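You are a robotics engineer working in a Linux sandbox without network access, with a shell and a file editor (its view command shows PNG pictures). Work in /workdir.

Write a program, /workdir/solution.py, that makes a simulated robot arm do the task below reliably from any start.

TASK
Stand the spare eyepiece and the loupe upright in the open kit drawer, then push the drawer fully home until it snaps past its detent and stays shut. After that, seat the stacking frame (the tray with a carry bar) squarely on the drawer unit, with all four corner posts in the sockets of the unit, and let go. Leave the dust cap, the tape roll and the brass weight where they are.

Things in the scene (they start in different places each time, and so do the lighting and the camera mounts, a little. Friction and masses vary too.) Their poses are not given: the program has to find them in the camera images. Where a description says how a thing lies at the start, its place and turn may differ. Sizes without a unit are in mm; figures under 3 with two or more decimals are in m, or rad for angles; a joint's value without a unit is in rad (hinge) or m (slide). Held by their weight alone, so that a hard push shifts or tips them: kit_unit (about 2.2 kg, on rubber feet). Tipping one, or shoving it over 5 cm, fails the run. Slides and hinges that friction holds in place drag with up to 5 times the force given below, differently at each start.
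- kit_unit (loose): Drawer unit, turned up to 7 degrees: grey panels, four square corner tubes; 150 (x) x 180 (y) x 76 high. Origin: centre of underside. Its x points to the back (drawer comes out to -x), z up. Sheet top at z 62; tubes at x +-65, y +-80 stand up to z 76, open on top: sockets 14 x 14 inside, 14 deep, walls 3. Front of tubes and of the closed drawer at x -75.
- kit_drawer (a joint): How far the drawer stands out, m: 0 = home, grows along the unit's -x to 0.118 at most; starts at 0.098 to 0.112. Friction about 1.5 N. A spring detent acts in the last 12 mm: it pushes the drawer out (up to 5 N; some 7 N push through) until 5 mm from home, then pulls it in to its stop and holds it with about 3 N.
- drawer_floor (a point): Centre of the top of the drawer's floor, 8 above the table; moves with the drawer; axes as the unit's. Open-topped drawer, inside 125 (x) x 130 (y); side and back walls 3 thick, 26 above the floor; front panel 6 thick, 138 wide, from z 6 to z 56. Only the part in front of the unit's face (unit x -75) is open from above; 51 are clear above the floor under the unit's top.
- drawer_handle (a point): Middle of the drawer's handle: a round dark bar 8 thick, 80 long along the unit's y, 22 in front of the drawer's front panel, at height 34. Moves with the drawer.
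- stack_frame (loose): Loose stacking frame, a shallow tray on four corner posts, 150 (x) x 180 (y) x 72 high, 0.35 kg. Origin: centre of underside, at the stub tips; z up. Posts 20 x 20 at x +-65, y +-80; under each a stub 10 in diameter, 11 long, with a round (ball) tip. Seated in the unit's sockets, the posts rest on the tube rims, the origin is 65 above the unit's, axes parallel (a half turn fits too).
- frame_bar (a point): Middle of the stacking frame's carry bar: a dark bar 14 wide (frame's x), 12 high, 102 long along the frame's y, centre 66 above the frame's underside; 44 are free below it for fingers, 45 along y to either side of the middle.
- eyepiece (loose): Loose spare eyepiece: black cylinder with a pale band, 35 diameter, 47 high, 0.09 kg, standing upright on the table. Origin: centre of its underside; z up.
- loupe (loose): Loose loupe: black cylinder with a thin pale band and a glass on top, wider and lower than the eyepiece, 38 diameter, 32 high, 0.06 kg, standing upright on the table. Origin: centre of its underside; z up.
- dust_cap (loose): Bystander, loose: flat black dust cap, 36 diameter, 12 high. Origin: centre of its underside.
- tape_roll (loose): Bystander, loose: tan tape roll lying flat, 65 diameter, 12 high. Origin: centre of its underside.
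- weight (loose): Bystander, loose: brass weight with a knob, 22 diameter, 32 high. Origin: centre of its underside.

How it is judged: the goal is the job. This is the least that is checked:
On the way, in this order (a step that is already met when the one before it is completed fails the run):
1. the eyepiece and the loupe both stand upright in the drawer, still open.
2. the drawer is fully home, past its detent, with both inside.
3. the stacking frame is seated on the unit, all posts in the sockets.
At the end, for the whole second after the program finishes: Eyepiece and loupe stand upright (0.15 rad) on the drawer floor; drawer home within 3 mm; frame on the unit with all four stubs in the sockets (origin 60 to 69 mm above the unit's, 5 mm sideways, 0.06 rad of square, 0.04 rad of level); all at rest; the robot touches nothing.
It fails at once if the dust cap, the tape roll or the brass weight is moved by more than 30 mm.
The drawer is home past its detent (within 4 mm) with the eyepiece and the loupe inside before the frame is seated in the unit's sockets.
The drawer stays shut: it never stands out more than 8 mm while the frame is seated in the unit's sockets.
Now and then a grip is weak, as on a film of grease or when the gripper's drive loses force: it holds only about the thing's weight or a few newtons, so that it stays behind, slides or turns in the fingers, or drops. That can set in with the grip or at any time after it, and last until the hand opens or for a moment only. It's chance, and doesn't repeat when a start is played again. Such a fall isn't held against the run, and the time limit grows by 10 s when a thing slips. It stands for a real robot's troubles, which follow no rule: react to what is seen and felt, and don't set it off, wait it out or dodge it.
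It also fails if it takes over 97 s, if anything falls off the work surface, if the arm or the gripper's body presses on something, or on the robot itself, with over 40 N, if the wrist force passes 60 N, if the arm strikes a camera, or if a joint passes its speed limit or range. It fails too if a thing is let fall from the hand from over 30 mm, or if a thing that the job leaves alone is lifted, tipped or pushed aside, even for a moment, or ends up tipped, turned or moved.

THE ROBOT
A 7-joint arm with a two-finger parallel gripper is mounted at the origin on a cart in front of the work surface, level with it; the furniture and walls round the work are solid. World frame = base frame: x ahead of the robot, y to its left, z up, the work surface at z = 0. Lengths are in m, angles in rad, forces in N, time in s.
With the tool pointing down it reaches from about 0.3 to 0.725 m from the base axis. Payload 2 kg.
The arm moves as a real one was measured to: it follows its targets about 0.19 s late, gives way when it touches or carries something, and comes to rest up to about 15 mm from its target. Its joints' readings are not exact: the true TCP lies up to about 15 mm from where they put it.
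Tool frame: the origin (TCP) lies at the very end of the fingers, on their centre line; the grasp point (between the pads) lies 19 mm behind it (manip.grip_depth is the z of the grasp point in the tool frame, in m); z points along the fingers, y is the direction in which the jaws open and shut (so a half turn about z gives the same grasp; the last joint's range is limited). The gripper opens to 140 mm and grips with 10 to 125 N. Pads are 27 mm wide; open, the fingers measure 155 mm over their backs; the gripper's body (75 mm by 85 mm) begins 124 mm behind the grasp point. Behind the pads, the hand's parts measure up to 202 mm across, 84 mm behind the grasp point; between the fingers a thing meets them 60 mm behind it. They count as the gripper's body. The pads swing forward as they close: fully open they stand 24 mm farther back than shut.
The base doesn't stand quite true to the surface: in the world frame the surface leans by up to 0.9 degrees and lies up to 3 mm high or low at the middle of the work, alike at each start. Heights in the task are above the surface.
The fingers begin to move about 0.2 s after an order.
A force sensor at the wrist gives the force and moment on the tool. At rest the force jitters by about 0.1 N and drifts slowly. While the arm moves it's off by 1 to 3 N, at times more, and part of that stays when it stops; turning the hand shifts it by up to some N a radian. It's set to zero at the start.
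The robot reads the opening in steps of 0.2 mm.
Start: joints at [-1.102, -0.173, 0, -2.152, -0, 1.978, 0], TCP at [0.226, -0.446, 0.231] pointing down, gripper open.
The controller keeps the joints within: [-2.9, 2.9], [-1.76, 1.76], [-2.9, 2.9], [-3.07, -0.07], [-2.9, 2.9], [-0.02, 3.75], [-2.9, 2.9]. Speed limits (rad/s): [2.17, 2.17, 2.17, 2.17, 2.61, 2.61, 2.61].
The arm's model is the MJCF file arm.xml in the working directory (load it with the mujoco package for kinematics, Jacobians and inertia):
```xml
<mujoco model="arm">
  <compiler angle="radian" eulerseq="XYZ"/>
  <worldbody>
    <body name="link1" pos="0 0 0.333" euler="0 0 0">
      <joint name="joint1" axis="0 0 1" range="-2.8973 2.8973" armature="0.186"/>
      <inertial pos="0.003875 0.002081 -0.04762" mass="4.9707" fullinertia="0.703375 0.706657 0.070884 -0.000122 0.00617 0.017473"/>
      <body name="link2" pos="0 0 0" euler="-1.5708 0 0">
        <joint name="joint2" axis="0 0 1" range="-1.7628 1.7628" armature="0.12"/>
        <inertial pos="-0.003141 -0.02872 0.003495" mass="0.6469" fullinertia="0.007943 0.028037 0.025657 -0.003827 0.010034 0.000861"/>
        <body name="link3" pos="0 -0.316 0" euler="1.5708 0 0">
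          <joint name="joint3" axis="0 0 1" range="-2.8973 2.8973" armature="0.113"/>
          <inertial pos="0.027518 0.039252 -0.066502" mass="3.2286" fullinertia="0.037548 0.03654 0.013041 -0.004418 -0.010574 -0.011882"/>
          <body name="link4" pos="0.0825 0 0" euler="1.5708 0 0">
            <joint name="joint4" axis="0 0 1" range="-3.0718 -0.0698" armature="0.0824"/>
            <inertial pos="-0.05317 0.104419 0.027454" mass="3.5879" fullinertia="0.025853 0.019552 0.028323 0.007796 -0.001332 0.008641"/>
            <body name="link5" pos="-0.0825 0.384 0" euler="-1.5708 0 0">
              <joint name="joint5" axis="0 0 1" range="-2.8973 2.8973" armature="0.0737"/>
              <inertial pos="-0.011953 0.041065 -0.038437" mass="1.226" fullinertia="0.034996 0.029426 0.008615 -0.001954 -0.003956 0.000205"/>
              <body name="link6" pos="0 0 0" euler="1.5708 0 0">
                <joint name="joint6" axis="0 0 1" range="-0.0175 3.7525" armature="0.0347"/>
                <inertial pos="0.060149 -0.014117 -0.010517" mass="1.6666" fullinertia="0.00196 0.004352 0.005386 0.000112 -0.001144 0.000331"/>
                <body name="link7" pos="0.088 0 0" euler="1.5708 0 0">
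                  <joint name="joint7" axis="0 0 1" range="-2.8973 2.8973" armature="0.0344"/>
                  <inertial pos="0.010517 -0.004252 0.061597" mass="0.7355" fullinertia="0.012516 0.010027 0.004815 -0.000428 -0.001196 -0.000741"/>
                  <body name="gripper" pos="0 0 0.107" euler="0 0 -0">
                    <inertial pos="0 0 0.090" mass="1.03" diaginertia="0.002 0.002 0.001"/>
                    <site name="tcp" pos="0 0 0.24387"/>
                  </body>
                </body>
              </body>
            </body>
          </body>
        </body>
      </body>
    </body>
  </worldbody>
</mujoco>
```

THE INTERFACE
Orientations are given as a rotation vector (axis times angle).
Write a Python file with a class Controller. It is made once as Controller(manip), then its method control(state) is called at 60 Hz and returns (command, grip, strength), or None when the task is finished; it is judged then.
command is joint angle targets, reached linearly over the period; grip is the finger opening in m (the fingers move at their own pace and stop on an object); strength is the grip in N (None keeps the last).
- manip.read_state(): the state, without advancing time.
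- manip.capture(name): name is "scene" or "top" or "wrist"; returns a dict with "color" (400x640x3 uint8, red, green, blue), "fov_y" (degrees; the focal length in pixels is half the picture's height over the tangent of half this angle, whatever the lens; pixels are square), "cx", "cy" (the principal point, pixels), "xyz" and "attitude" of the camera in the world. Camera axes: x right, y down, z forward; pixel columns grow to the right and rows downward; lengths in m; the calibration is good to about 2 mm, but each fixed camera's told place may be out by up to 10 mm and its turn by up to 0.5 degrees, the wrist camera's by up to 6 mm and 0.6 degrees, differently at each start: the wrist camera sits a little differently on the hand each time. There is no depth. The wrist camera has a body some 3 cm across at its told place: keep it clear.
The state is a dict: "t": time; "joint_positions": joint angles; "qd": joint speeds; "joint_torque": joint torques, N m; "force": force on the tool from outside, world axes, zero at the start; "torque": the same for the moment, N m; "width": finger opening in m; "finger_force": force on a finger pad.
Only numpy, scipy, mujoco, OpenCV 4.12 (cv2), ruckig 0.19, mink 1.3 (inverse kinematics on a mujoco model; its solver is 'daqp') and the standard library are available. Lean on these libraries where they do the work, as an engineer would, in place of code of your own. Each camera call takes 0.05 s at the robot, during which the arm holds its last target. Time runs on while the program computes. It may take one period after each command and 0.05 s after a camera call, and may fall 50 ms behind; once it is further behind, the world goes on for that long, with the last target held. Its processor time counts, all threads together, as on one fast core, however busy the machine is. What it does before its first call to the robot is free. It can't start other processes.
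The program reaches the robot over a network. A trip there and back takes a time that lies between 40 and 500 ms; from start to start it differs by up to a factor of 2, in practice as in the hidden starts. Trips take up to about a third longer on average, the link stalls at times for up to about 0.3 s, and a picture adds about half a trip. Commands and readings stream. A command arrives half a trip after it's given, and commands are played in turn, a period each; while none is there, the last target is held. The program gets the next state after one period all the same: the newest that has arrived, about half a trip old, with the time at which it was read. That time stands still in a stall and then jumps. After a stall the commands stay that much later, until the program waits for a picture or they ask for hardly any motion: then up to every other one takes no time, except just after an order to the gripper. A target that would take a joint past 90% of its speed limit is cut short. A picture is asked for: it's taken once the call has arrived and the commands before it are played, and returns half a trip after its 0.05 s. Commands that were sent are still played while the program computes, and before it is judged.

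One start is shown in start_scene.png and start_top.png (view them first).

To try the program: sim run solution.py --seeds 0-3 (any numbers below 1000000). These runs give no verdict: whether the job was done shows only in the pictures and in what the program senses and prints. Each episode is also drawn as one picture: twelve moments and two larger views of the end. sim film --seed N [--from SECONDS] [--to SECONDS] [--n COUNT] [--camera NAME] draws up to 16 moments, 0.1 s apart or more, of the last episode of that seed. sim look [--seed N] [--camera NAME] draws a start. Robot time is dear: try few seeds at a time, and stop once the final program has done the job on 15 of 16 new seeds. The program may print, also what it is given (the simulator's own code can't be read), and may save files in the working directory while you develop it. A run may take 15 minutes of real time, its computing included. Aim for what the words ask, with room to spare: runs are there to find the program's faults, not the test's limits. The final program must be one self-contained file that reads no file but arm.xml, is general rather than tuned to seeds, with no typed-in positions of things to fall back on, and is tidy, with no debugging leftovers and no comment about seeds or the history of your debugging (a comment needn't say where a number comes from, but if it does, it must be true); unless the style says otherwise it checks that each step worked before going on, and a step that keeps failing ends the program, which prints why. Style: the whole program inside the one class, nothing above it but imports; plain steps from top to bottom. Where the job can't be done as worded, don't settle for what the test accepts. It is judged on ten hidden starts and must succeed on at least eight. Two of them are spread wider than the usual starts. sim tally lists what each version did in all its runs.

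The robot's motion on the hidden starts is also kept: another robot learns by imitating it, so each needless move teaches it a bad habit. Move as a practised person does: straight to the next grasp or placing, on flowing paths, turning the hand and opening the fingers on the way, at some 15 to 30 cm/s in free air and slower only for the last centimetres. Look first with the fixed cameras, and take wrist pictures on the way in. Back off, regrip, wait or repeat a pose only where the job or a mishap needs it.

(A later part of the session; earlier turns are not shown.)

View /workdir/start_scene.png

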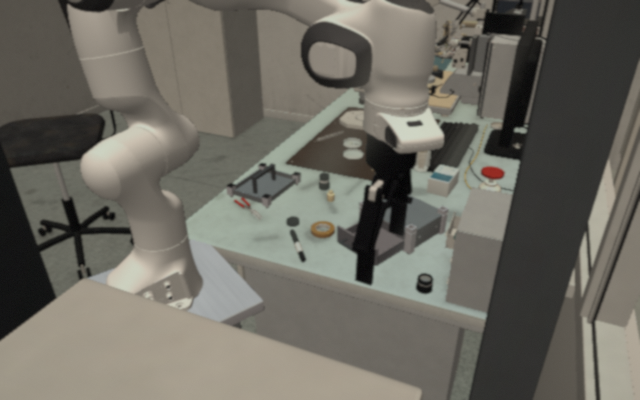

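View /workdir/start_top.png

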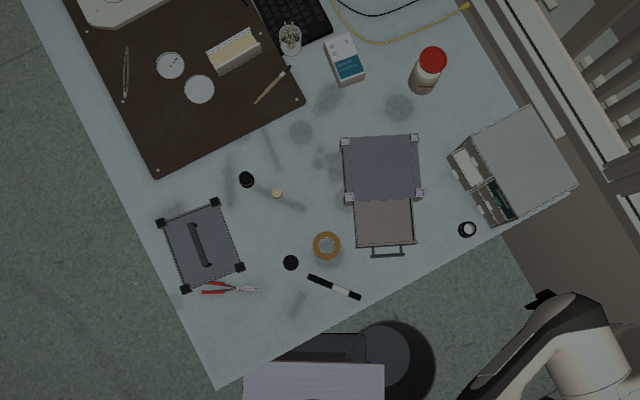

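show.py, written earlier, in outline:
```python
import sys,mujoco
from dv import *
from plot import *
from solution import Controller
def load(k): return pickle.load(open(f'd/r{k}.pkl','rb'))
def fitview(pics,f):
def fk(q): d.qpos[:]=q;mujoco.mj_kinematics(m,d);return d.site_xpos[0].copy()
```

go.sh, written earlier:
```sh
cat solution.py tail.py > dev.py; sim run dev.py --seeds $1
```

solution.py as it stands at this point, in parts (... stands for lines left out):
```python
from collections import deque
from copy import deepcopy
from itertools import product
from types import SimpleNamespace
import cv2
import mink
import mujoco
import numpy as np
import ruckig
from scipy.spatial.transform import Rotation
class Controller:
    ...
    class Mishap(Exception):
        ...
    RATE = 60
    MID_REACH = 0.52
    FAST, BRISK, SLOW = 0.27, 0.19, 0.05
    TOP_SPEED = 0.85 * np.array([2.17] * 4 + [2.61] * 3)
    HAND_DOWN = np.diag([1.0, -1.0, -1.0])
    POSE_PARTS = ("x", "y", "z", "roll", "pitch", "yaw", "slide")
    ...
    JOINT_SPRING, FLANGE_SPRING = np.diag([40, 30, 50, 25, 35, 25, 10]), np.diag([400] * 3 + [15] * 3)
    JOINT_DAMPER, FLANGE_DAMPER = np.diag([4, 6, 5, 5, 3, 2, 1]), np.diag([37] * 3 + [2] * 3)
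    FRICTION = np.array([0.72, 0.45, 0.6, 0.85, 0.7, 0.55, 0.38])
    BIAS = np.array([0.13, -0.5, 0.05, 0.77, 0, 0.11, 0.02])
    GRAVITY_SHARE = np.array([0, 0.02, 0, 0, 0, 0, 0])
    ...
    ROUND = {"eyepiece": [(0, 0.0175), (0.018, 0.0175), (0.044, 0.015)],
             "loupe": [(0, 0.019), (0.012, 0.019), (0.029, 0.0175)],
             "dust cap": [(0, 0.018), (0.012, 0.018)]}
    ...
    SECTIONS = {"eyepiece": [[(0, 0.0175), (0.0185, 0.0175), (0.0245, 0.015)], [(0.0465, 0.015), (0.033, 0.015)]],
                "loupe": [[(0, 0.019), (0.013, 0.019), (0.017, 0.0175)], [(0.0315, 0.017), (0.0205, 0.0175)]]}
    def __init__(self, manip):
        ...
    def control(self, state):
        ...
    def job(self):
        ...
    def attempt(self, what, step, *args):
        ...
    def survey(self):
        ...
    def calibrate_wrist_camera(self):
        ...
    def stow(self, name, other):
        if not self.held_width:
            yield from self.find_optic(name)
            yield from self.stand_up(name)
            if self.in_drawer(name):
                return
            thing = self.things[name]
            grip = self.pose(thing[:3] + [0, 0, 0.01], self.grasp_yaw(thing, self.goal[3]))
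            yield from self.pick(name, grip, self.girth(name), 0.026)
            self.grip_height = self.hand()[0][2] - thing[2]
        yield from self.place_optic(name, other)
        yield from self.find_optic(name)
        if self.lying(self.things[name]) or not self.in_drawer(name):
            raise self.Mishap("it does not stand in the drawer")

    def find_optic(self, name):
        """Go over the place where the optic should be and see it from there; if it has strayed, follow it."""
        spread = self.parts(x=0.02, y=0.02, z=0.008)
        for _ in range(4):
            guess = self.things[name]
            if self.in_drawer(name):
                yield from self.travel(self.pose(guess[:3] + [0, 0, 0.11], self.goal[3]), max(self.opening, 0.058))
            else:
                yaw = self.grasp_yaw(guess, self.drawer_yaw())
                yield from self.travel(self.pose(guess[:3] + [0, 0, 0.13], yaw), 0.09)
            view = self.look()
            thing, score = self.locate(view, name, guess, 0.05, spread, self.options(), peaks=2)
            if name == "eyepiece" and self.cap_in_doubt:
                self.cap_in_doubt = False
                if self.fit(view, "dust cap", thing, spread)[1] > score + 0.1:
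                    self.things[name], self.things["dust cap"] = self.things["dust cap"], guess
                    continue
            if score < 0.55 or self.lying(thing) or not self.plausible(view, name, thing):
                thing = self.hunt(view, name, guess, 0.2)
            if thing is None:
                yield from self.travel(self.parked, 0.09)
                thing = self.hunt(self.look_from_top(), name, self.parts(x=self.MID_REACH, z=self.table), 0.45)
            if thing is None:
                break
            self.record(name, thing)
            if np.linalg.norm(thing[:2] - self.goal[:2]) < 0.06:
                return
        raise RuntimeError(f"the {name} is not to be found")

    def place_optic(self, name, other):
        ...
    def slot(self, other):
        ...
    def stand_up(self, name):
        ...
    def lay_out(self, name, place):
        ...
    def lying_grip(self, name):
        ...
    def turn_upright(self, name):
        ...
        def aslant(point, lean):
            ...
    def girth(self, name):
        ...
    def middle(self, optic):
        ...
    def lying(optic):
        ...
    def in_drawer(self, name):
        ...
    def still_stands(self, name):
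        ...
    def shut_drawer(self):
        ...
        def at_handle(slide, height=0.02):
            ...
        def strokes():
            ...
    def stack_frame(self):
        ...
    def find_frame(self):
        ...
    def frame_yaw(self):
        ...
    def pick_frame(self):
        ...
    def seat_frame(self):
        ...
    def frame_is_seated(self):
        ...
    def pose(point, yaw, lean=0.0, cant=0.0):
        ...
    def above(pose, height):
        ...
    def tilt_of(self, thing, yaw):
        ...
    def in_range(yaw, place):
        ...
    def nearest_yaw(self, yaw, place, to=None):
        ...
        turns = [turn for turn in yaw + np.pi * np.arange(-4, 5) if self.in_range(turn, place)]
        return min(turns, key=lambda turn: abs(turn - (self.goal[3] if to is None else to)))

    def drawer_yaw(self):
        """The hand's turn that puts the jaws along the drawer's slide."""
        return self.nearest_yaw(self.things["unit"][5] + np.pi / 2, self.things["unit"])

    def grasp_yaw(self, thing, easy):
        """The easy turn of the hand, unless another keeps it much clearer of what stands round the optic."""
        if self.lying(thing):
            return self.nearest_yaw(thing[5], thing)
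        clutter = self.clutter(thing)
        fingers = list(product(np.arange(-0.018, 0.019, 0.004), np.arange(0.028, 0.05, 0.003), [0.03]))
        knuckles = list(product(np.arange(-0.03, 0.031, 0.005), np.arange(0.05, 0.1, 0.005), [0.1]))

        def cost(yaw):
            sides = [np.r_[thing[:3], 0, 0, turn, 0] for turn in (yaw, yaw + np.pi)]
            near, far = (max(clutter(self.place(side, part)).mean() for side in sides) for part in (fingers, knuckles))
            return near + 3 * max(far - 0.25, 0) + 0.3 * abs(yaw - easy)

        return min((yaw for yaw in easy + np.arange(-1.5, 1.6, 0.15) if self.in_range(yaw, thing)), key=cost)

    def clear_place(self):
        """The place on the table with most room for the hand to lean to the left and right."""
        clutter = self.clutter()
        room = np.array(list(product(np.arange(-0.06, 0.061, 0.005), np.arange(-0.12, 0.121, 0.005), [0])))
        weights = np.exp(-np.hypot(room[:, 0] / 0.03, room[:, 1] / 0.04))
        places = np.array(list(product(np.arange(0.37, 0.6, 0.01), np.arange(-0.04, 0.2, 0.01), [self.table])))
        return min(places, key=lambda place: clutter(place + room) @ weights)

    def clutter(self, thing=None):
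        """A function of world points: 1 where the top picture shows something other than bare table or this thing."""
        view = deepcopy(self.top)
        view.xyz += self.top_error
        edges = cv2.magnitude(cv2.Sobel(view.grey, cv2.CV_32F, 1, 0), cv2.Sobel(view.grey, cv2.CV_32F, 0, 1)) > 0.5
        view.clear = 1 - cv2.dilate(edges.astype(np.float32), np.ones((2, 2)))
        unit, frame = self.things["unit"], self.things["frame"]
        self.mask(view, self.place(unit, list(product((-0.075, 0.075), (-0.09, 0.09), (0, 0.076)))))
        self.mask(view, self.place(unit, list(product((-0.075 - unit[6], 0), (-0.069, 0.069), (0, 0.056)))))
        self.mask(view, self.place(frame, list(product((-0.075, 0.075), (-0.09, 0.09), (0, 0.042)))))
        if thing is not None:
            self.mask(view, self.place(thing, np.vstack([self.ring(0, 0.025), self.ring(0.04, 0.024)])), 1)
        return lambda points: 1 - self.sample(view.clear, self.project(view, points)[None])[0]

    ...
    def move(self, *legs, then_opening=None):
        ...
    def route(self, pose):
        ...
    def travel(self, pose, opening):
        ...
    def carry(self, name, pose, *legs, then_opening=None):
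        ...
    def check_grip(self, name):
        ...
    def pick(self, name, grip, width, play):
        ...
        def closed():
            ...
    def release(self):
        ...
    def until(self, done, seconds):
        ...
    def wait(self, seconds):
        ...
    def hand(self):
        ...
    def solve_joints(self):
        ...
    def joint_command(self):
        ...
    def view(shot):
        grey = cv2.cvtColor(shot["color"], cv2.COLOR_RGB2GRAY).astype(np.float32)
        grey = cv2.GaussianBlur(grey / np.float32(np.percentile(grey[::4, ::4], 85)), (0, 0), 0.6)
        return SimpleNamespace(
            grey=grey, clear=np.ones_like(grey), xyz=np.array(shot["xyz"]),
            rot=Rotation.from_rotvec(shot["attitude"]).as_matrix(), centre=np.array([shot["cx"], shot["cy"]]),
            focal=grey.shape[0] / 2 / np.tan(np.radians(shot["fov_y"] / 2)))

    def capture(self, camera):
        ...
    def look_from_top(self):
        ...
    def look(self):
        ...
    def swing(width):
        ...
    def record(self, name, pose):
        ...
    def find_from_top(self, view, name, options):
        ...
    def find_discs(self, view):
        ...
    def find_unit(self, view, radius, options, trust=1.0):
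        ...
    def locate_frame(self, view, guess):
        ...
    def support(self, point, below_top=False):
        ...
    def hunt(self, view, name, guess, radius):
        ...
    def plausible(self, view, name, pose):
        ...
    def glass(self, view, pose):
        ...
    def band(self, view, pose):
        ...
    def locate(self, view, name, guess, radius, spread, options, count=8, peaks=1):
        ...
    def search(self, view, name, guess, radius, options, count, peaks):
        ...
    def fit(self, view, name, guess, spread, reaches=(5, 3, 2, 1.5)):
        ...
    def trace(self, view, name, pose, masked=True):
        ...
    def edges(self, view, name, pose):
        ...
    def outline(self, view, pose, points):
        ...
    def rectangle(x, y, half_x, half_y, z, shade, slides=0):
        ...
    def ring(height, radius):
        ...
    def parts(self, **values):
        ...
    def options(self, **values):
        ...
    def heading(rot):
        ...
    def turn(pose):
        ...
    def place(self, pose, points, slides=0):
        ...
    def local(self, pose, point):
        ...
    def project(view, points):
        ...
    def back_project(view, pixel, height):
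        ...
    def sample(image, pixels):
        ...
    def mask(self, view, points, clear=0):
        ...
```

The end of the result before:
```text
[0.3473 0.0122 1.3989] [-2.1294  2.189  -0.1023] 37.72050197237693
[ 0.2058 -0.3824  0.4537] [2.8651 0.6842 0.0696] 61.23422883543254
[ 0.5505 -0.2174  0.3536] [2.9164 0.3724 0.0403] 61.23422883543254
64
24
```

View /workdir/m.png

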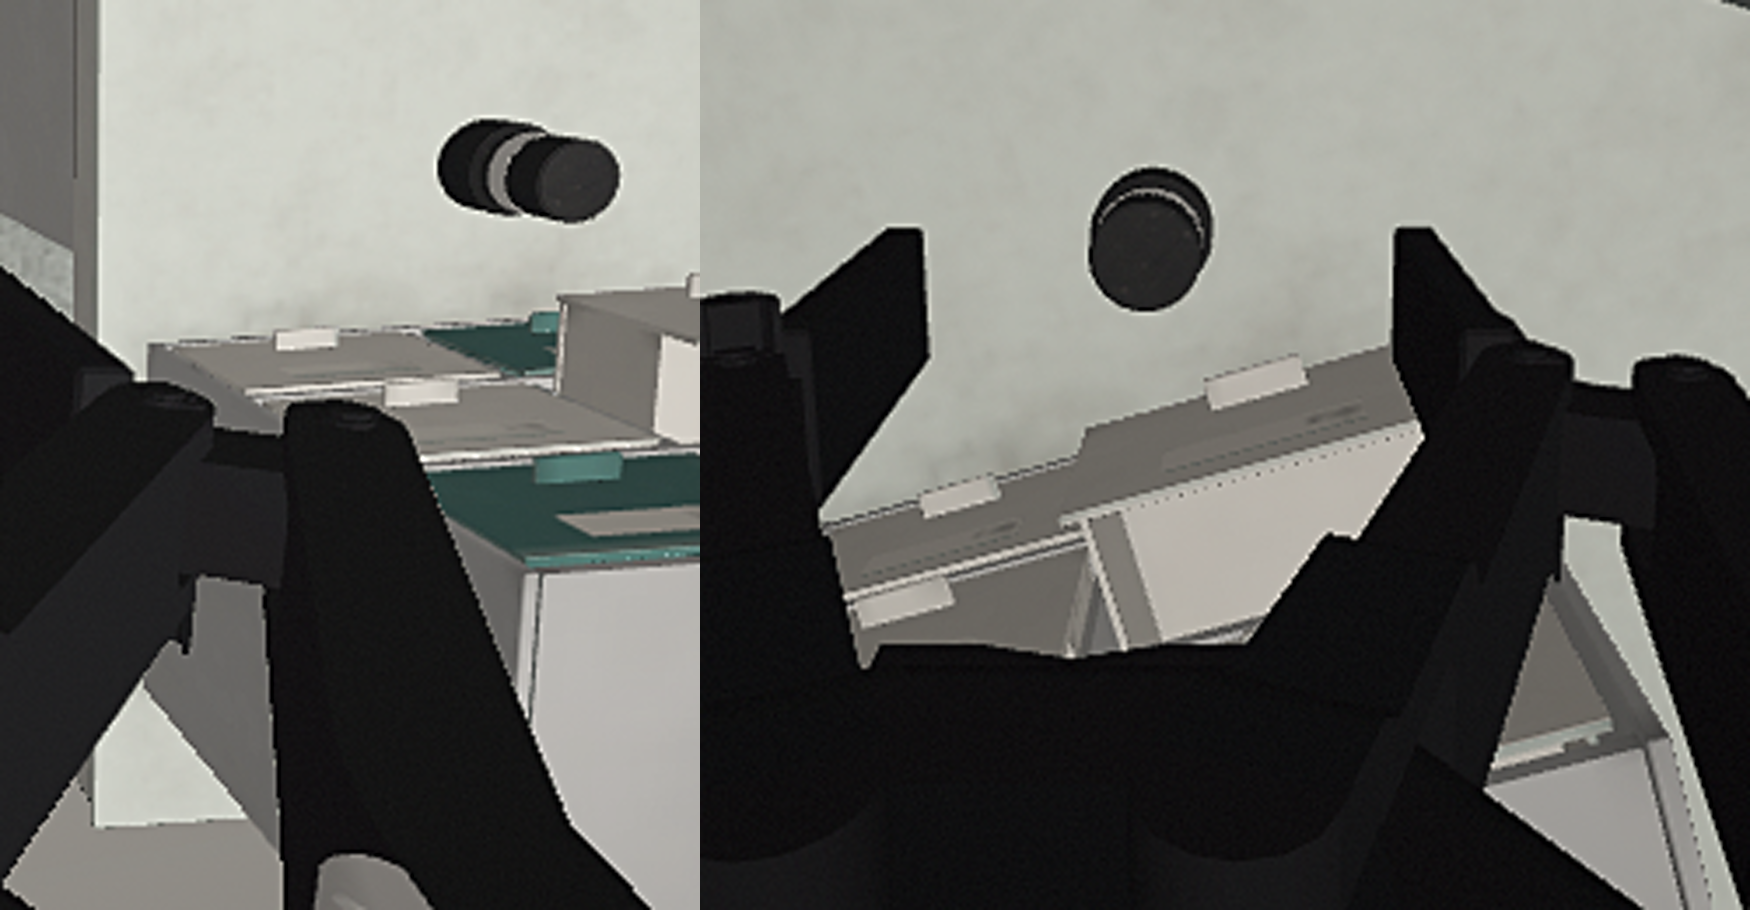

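```bash
cd /workdir && cat > t5.py <<'E'
from show import *
from types import SimpleNamespace
import glob
log,pics,fits=load(347272)
c=Controller(SimpleNamespace(read_state=lambda:pics[0]['st'],capture=lambda n:pics[0]));c.survey()
v1,v2=c.view(pics[1]),c.view(pics[2])
def tri(p1,p2):
    A=np.zeros((3,3));b=np.zeros(3)
    for v,p in((v1,p1),(v2,p2)):
        r=v.rot@np.r_[(np.array(p)-v.centre)/v.focal,1];r/=np.linalg.norm(r);M=np.eye(3)-np.outer(r,r);A+=M;b+=M@v.xyz
    return np.linalg.solve(A,b)
P=lambda x,y:(440+x/3.5,140+y/3.5);Q=lambda x,y:(180+(x-700)/3.5,140+y/3.5)
top=tri(P(578,180),Q(1145,252));print('eye top',top)
cor=tri(P(560,297),Q(1087,428));print('corner',cor)
print('mid handle',tri(P(421,392),Q(958,497)))
z=cor[2]
a,b=c.back_project(v2,np.array(Q(1087,428)),z),c.back_project(v2,np.array(Q(1390,347)),z);u=(b-a)/np.linalg.norm(b-a);n=np.array([-u[1],u[0],0])
print('dir',np.arctan2(u[1],u[0]),'dist',(top-cor)@n,'along',(top-cor)@u,'handle',(c.back_project(v2,np.array(Q(1250,368)),z+.012)-cor)@n)
print('top edge z',[ (zz,round((c.back_project(v2,np.array(Q(1062,520)),zz)-cor)@n,4)) for zz in(.09,.1,.11,.12)])
ref=c.things['eyepiece'][:3].copy();d0=(top-cor)@n;a0=(top-cor)@u
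base=load(337185)[1][0]
files=sorted(glob.glob('pics/look_*.png'),key=lambda f:int(f[10:-4]))[24:]
tops=[pickle.load(open(f,'rb'))[1][0] for f in sorted(glob.glob('d/r3*.pkl'))]+[dict(base,color=cv2.imread(f)[...,::-1].copy()) for f in files]
out=[];store=[]
for i,p in enumerate(tops):
    k=Controller(SimpleNamespace(read_state=lambda:base['st'],capture=lambda n:p));k.survey();store.append((p,k.things))
    for nme in('eyepiece','loupe'):
        d=k.things[nme][:3]-ref;out.append((round(d@n+d0,3),round(d@u+a0,3),nme,i))
pickle.dump(store,open('d/store.pk','wb'))
print(len(tops),*sorted(out)[:14],sep='\n')
E
python t5.py
```

```text
eye top [ 0.552  -0.2967  0.0405]
corner [ 0.5484 -0.3383  0.0678]
mid handle [ 0.5241 -0.3796  0.0603]
dir 0.5290305987668568 dist 0.03408766994016091 along 0.02407550972007705 handle 0.005727726252860998
top edge z [(0.09, np.float64(-0.0155)), (0.1, np.float64(-0.011)), (0.11, np.float64(-0.0065)), (0.12, np.float64(-0.002))]
56
(np.float64(0.034), np.float64(-0.064), 'loupe', 21)
(np.float64(0.034), np.float64(0.024), 'eyepiece', 15)
(np.float64(0.049), np.float64(-0.101), 'loupe', 9)
(np.float64(0.05), np.float64(-0.119), 'loupe', 23)
(np.float64(0.055), np.float64(-0.104), 'loupe', 12)
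(np.float64(0.058), np.float64(-0.052), 'eyepiece', 10)
(np.float64(0.061), np.float64(-0.067), 'loupe', 52)
(np.float64(0.062), np.float64(-0.066), 'eyepiece', 4)
(np.float64(0.063), np.float64(0.011), 'eyepiece', 46)
(np.float64(0.065), np.float64(-0.028), 'loupe', 38)
(np.float64(0.068), np.float64(-0.028), 'eyepiece', 44)
(np.float64(0.07), np.float64(-0.086), 'loupe', 26)
(np.float64(0.07), np.float64(-0.032), 'loupe', 31)
(np.float64(0.071), np.float64(-0.072), 'loupe', 33)
```

```bash
cd /workdir && cp solution.py sol_v14.py && python - <<'E'
s=open('solution.py').read()
def rep(a,b):
    global s
    assert s.count(a)==1,a; s=s.replace(a,b)
i,j=s.index("    def grasp_yaw("),s.index("    def clear_place(")
s=s[:i]+'''    def optic_grip(self, thing, easy):
        """A central grip with the easy turn of the hand, unless another keeps it clearer of what stands round the optic."""
        if self.lying(thing):
            return self.pose(thing[:3], self.nearest_yaw(thing[5], thing))
        clutter = self.clutter(thing)
        fingers = list(product(np.arange(-0.024, 0.025, 0.004), np.arange(0.028, 0.05, 0.004), (0.03, 0.06, 0.09)))
        knuckles = list(product(np.arange(-0.03, 0.031, 0.004), np.arange(0.05, 0.09, 0.005), [0.1]))

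        def grip(yaw, aside):
            return self.pose(thing[:3] + [aside * np.cos(yaw), aside * np.sin(yaw), 0.01], yaw)

        def cost(yaw, aside):
            sides = [np.r_[grip(yaw, aside)[:2], thing[2], 0, 0, turn, 0] for turn in (yaw, yaw + np.pi)]
            near, far = (max(clutter(self.place(side, part)).mean() for side in sides) for part in (fingers, knuckles))
            return 2 * near + far + 0.2 * abs(yaw - easy) + 12 * abs(aside)

        yaws = [yaw for yaw in easy + np.arange(-1.5, 1.55, 0.1) if self.in_range(yaw, thing)]
        return grip(*min(product(yaws, (-0.005, 0, 0.005)), key=lambda choice: cost(*choice)))

'''+s[j:]
rep('''            grip = self.pose(thing[:3] + [0, 0, 0.01], self.grasp_yaw(thing, self.goal[3]))
            yield from self.pick(name, grip, self.girth(name), 0.026)
''','''            yield from self.pick(name, self.optic_grip(thing, self.goal[3]), self.girth(name), 0.026)
''')
rep('''                yaw = self.grasp_yaw(guess, self.drawer_yaw())
                yield from self.travel(self.pose(guess[:3] + [0, 0, 0.13], yaw), 0.09)
''','''                yield from self.travel(self.above(self.optic_grip(guess, self.drawer_yaw()), 0.12), 0.09)
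''')
rep('''        view.clear = 1 - cv2.dilate(edges.astype(np.float32), np.ones((2, 2)))
        unit, frame = self.things["unit"], self.things["frame"]
''','''        view.clear = 1 - edges.astype(np.float32)
        if thing is not None:
            self.mask(view, self.place(thing, np.vstack([self.ring(0, 0.025), self.ring(0.04, 0.024)])), 1)
        view.clear = cv2.morphologyEx(view.clear, cv2.MORPH_OPEN, np.ones((11, 11)))  # fills in bodies between their edges
        view.clear = cv2.morphologyEx(view.clear, cv2.MORPH_CLOSE, np.ones((5, 5)))  # drops mere lines
        unit, frame = self.things["unit"], self.things["frame"]
''')
rep('''        if thing is not None:
            self.mask(view, self.place(thing, np.vstack([self.ring(0, 0.025), self.ring(0.04, 0.024)])), 1)
        return lambda''','''        return lambda''')
open('solution.py','w').write(s)
E
cat > t6.py <<'E'
from show import *
from types import SimpleNamespace
from itertools import product
import sol_v14
base=load(337185)[1][0]
ims=[];rows=[]
for i,(p,things) in enumerate(pickle.load(open('d/store.pk','rb'))):
    cs=[]
    for K in(Controller,sol_v14.Controller):
        c=K(SimpleNamespace(read_state=lambda:base['st']));c.things=things;c.top=c.view(p);cs.append(c)
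    c,o=cs;v=c.top
    for n in('eyepiece','loupe'):
        x=things[n];e=c.drawer_yaw();t=time.process_time();g=c.optic_grip(x,e);t=time.process_time()-t;g2=c.optic_grip(x,g[3]);old=o.grasp_yaw(x,e)
        rows.append((abs(g[3]-e),abs(old-e),np.linalg.norm(g[:2]-x[:2])>.001,t,abs(g2[3]-g[3])))
        if abs(g[3]-e)>.15 or rows[-1][2] or abs(old-e)>.15:
            im=cv2.convertScaleAbs(p['color'][...,::-1],alpha=1.4)
            cl=c.clutter(x).__closure__
            cv=[k.cell_contents for k in cl if hasattr(k.cell_contents,'clear')][0]
            im[cv.clear<.5]=im[cv.clear<.5]*[.7,.7,1]
            u,w=c.project(v,x[:3]).astype(int);im=cv2.resize(cv2.getRectSubPix(im,(110,110),(float(u),float(w))),None,fx=2.2,fy=2.2)
            for pt,y,col in((x,old,(255,0,0)),(g,g[3],(0,160,0))):
                q=(c.project(v,c.place(np.r_[pt[:2],x[2],0,0,y,0],[[.02,.08,.1],[-.02,.08,.1],[-.02,-.08,.1],[.02,-.08,.1]]))-[u,w]+54.5)*2.2
                cv2.polylines(im,[q.astype(np.int32)],True,col)
            cv2.putText(im,f'{i} {g[3]-e:.1f} {g2[3]-e:.1f} old {old-e:.1f} {"S"*int(rows[-1][2])}',(2,14),0,.5,(0,0,0),1);ims.append(im)
r=np.array(rows);print(len(ims),len(r),r.mean(0),r.max(0))
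ims+=[ims[0]*0]*(-len(ims)%8)
cv2.imwrite('m.png',np.vstack([np.hstack(ims[i:i+8]) for i in range(0,len(ims),8)]))
E
python t6.py
```

View /workdir/m.png

```text
65 112 [0.2804 0.1554 0.0714 0.0305 0.    ] [1.4    1.5    1.     0.0364 0.    ]
```

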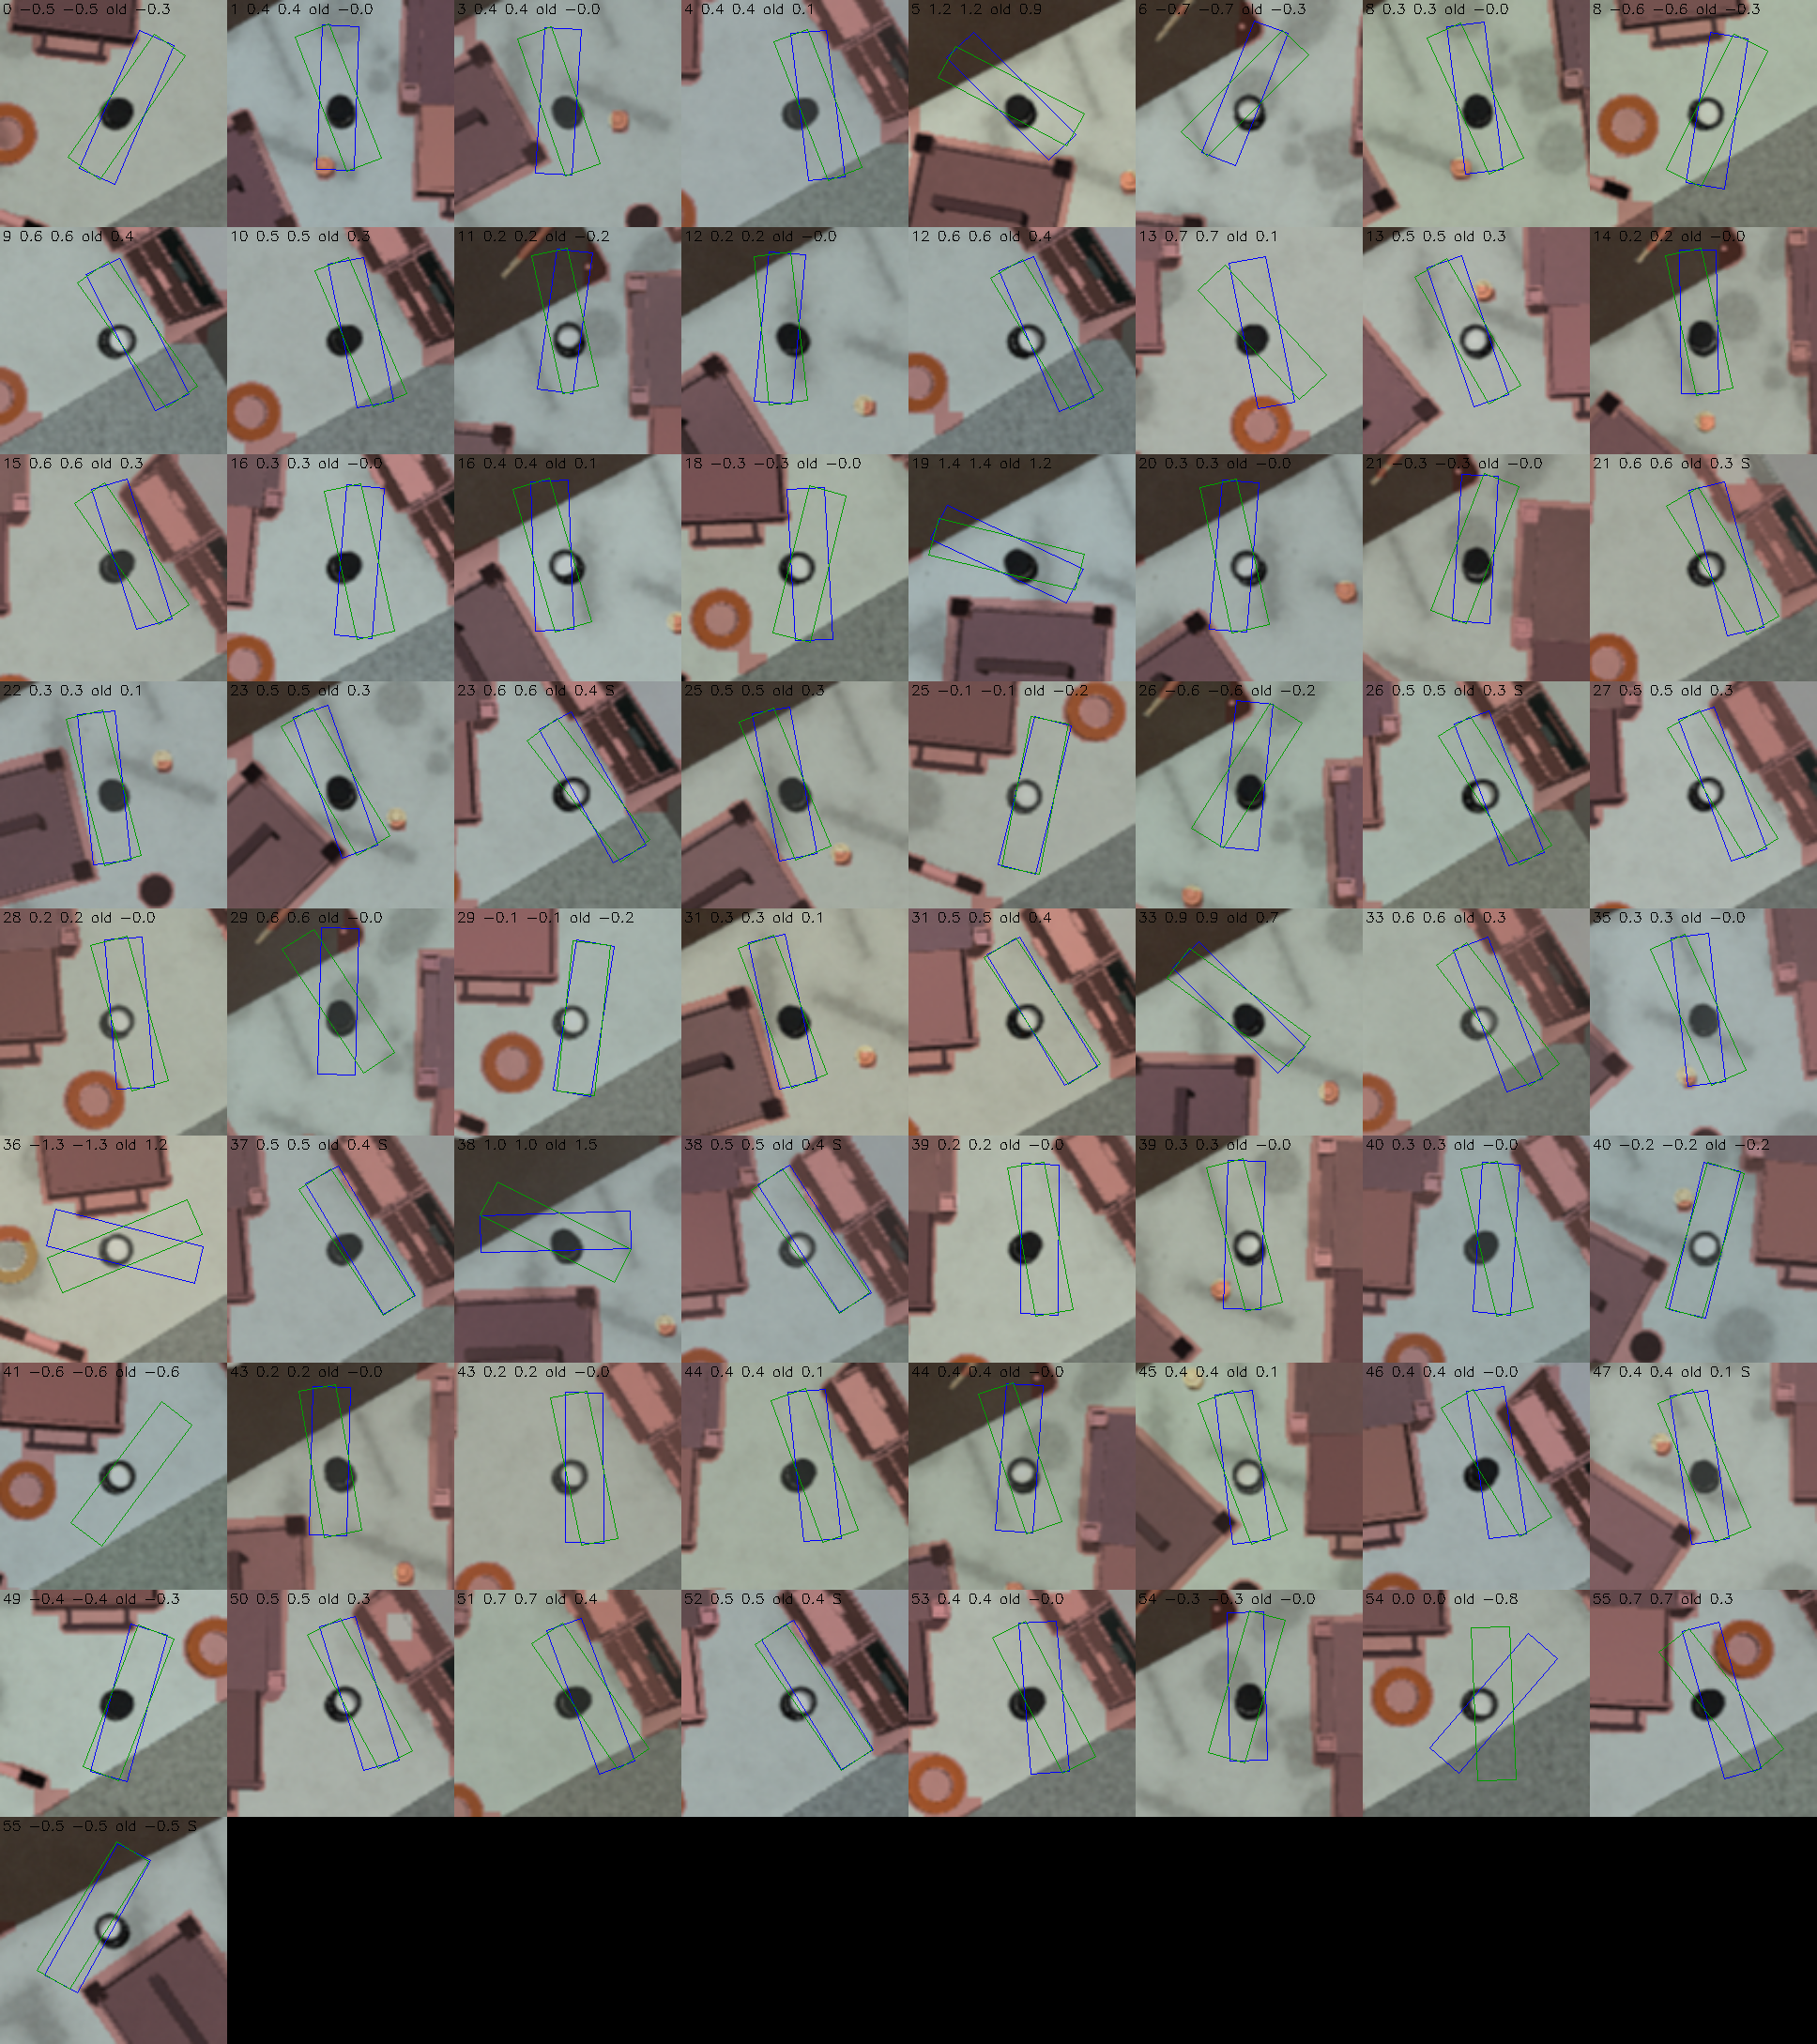

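```bash
cd /workdir && python - <<'E'
s=open('solution.py').read()
def rep(a,b):
    global s
    assert s.count(a)==1,a; s=s.replace(a,b)
rep('''        edges = cv2.magnitude(cv2.Sobel(view.grey, cv2.CV_32F, 1, 0), cv2.Sobel(view.grey, cv2.CV_32F, 0, 1)) > 0.5
        view.clear = 1 - edges.astype(np.float32)
''','''        colour = cv2.GaussianBlur(view.colour.astype(np.float32), (0, 0), 0.6) / view.white
        edges = np.hypot(cv2.Sobel(colour, cv2.CV_32F, 1, 0), cv2.Sobel(colour, cv2.CV_32F, 0, 1)).max(2)
        view.clear = (edges < 0.55).astype(np.float32)
''')
rep('''        grey = cv2.GaussianBlur(grey / np.float32(np.percentile(grey[::4, ::4], 85)), (0, 0), 0.6)
        return SimpleNamespace(
            grey=grey, clear=np.ones_like(grey), xyz=np.array(shot["xyz"]),
''','''        white = np.float32(np.percentile(grey[::4, ::4], 85))
        grey = cv2.GaussianBlur(grey / white, (0, 0), 0.6)
        return SimpleNamespace(
            colour=shot["color"], white=white, grey=grey, clear=np.ones_like(grey), xyz=np.array(shot["xyz"]),
''')
open('solution.py','w').write(s)
E
cat >> t6.py <<'E'
pl=[]
for p,things in pickle.load(open('d/store.pk','rb')):
    q=[]
    for K in(Controller,sol_v14.Controller):
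        c=K(SimpleNamespace(read_state=lambda:base['st']));c.things=things;c.top=c.view(p);q.append(c.clear_place()[:2])
    pl.append(np.r_[q[0],q[1]])
pl=np.array(pl);print(pl[np.linalg.norm(pl[:,:2]-pl[:,2:],axis=1)>.03].round(2))
E
python t6.py
```

View /workdir/m.png

```text
69 112 [0.2982 0.1554 0.0714 0.0451 0.    ] [1.4    1.5    1.     0.0548 0.    ]
[[ 0.59  0.19  0.42  0.01]
 [ 0.59  0.11  0.54  0.11]
 [ 0.59  0.19  0.4   0.08]
 [ 0.59  0.19  0.45  0.07]
 [ 0.46  0.08  0.38 -0.02]
 [ 0.55  0.18  0.46  0.07]
 [ 0.59  0.19  0.38  0.03]
 [ 0.59  0.19  0.57  0.15]
 [ 0.39 -0.02  0.45  0.06]
 [ 0.59  0.19  0.37 -0.03]
 [ 0.59  0.18  0.59  0.12]
 [ 0.59  0.14  0.59  0.11]
 [ 0.59  0.19  0.37  0.03]
 [ 0.59  0.19  0.52  0.08]]
```

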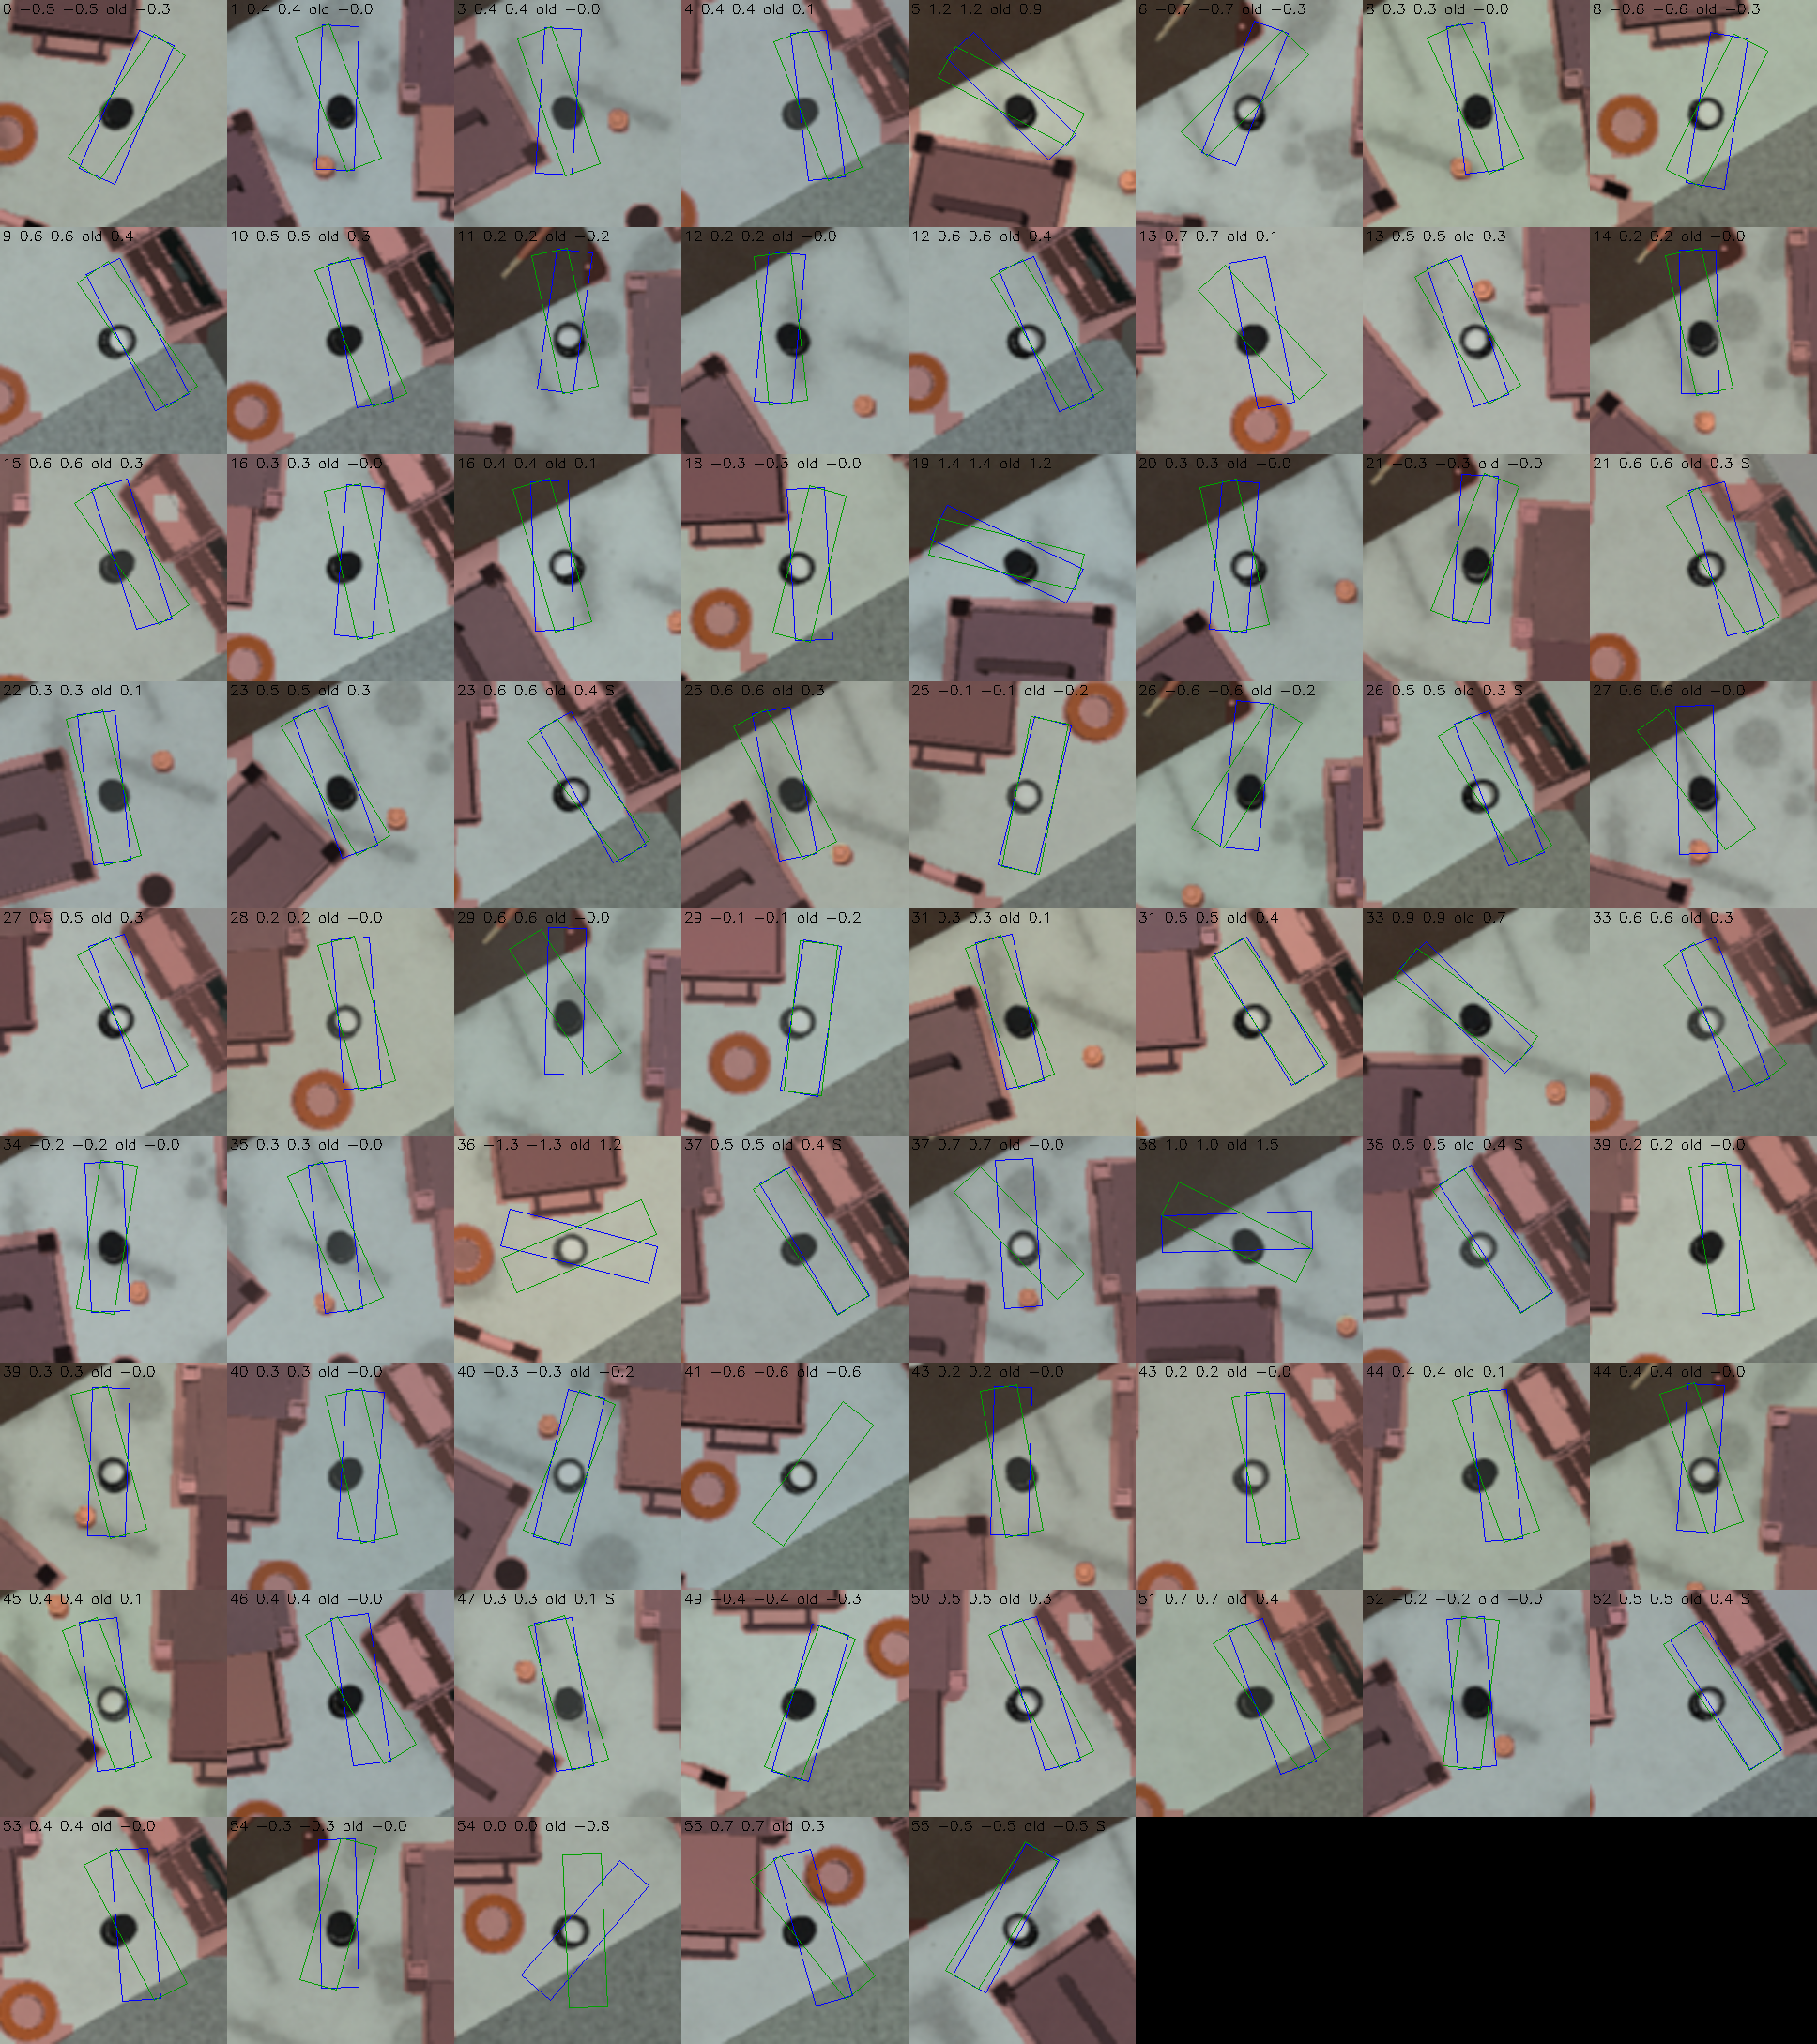

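```bash
cd /workdir && python - <<'E'
s=open('solution.py').read()
i,j=s.index("    def clutter("),s.index('        unit, frame = self.things["unit"], self.things["frame"]\n        self.mask(view, self.place(unit, list(product((-0.075, 0.075), (-0.09')
s=s[:i]+'''    def clutter(self, optic=None):
        """A function of world points: 1 where the top picture shows something other than bare table.

        When an optic is to be gripped, neither it nor mere lines, such as the table's rim, count.
        """
        view = deepcopy(self.top)
        view.xyz += self.top_error
        colour = cv2.GaussianBlur(view.colour.astype(np.float32), (0, 0), 0.6) / view.white
        edges = np.hypot(cv2.Sobel(colour, cv2.CV_32F, 1, 0), cv2.Sobel(colour, cv2.CV_32F, 0, 1)).max(2)
        view.clear = (edges < 0.55).astype(np.float32)
        if optic is not None:
            self.mask(view, self.place(optic, np.vstack([self.ring(0, 0.025), self.ring(0.04, 0.024)])), 1)
        view.clear = cv2.morphologyEx(view.clear, cv2.MORPH_OPEN, np.ones((11, 11)))  # fills bodies in between their edges
        if optic is not None:
            view.clear = cv2.morphologyEx(view.clear, cv2.MORPH_CLOSE, np.ones((5, 5)))
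'''+s[j:]
open('solution.py','w').write(s)
E
python t6.py; sh go.sh 102-102
```

```text
69 112 [0.2982 0.1554 0.0714 0.044  0.    ] [1.4    1.5    1.     0.0509 0.    ]
[[ 0.54  0.1   0.59  0.11]
 [ 0.46  0.08  0.38 -0.02]
 [ 0.53  0.17  0.46  0.07]
 [ 0.59  0.14  0.38  0.03]
 [ 0.39 -0.02  0.45  0.06]]
seed 102: ran (30.15 s, 1.17 s of it while the program computed)
  peaks (forces smoothed over 0.04 s; joint_speed as a share of its limit): {'wrist_N': 7.66, 'joint_speed': 0.54}
  printed:
    seat err [-0.8  0.9  4.7] F [ 0.1 -0.  -4.2]
    frame rel [ 0.0001 -0.0025  0.0643] [-0.0097  0.0088 -0.0031] True
    Done: both optics stand in the shut drawer and the frame is seated.
    log 347272 mount [-0.0016  0.0003 -0.0052] top [-0.0044 -0.0169  0.0054]
    unit0.53 fram0.60 pads0.52 eyep0.82 unit0.60 eyep0.82 loup0.80 unit0.57 loup0.80 eyep0.78 unit0.64 fram0.71 fram0.65 unit0.56 fram0.63
    unit [array([ 0.69  , -0.1056,  0.0127, -0.0224, -0.0142, -0.0325,  0.1071])] moves [ 1.7  1.6  1.5 -2.6 -0.2] [   0.7   -2.    -1.1   -1.6 -106.8] [-0.2 -3.  -1.2 -1.7  0. ]
    eyepiece [-127.  -27.    9.] loupe [-124.   37.   12.] weak ticks 4
seed 102 drawn, picture: /workdir/pics/film_34_102.png
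1 run
```

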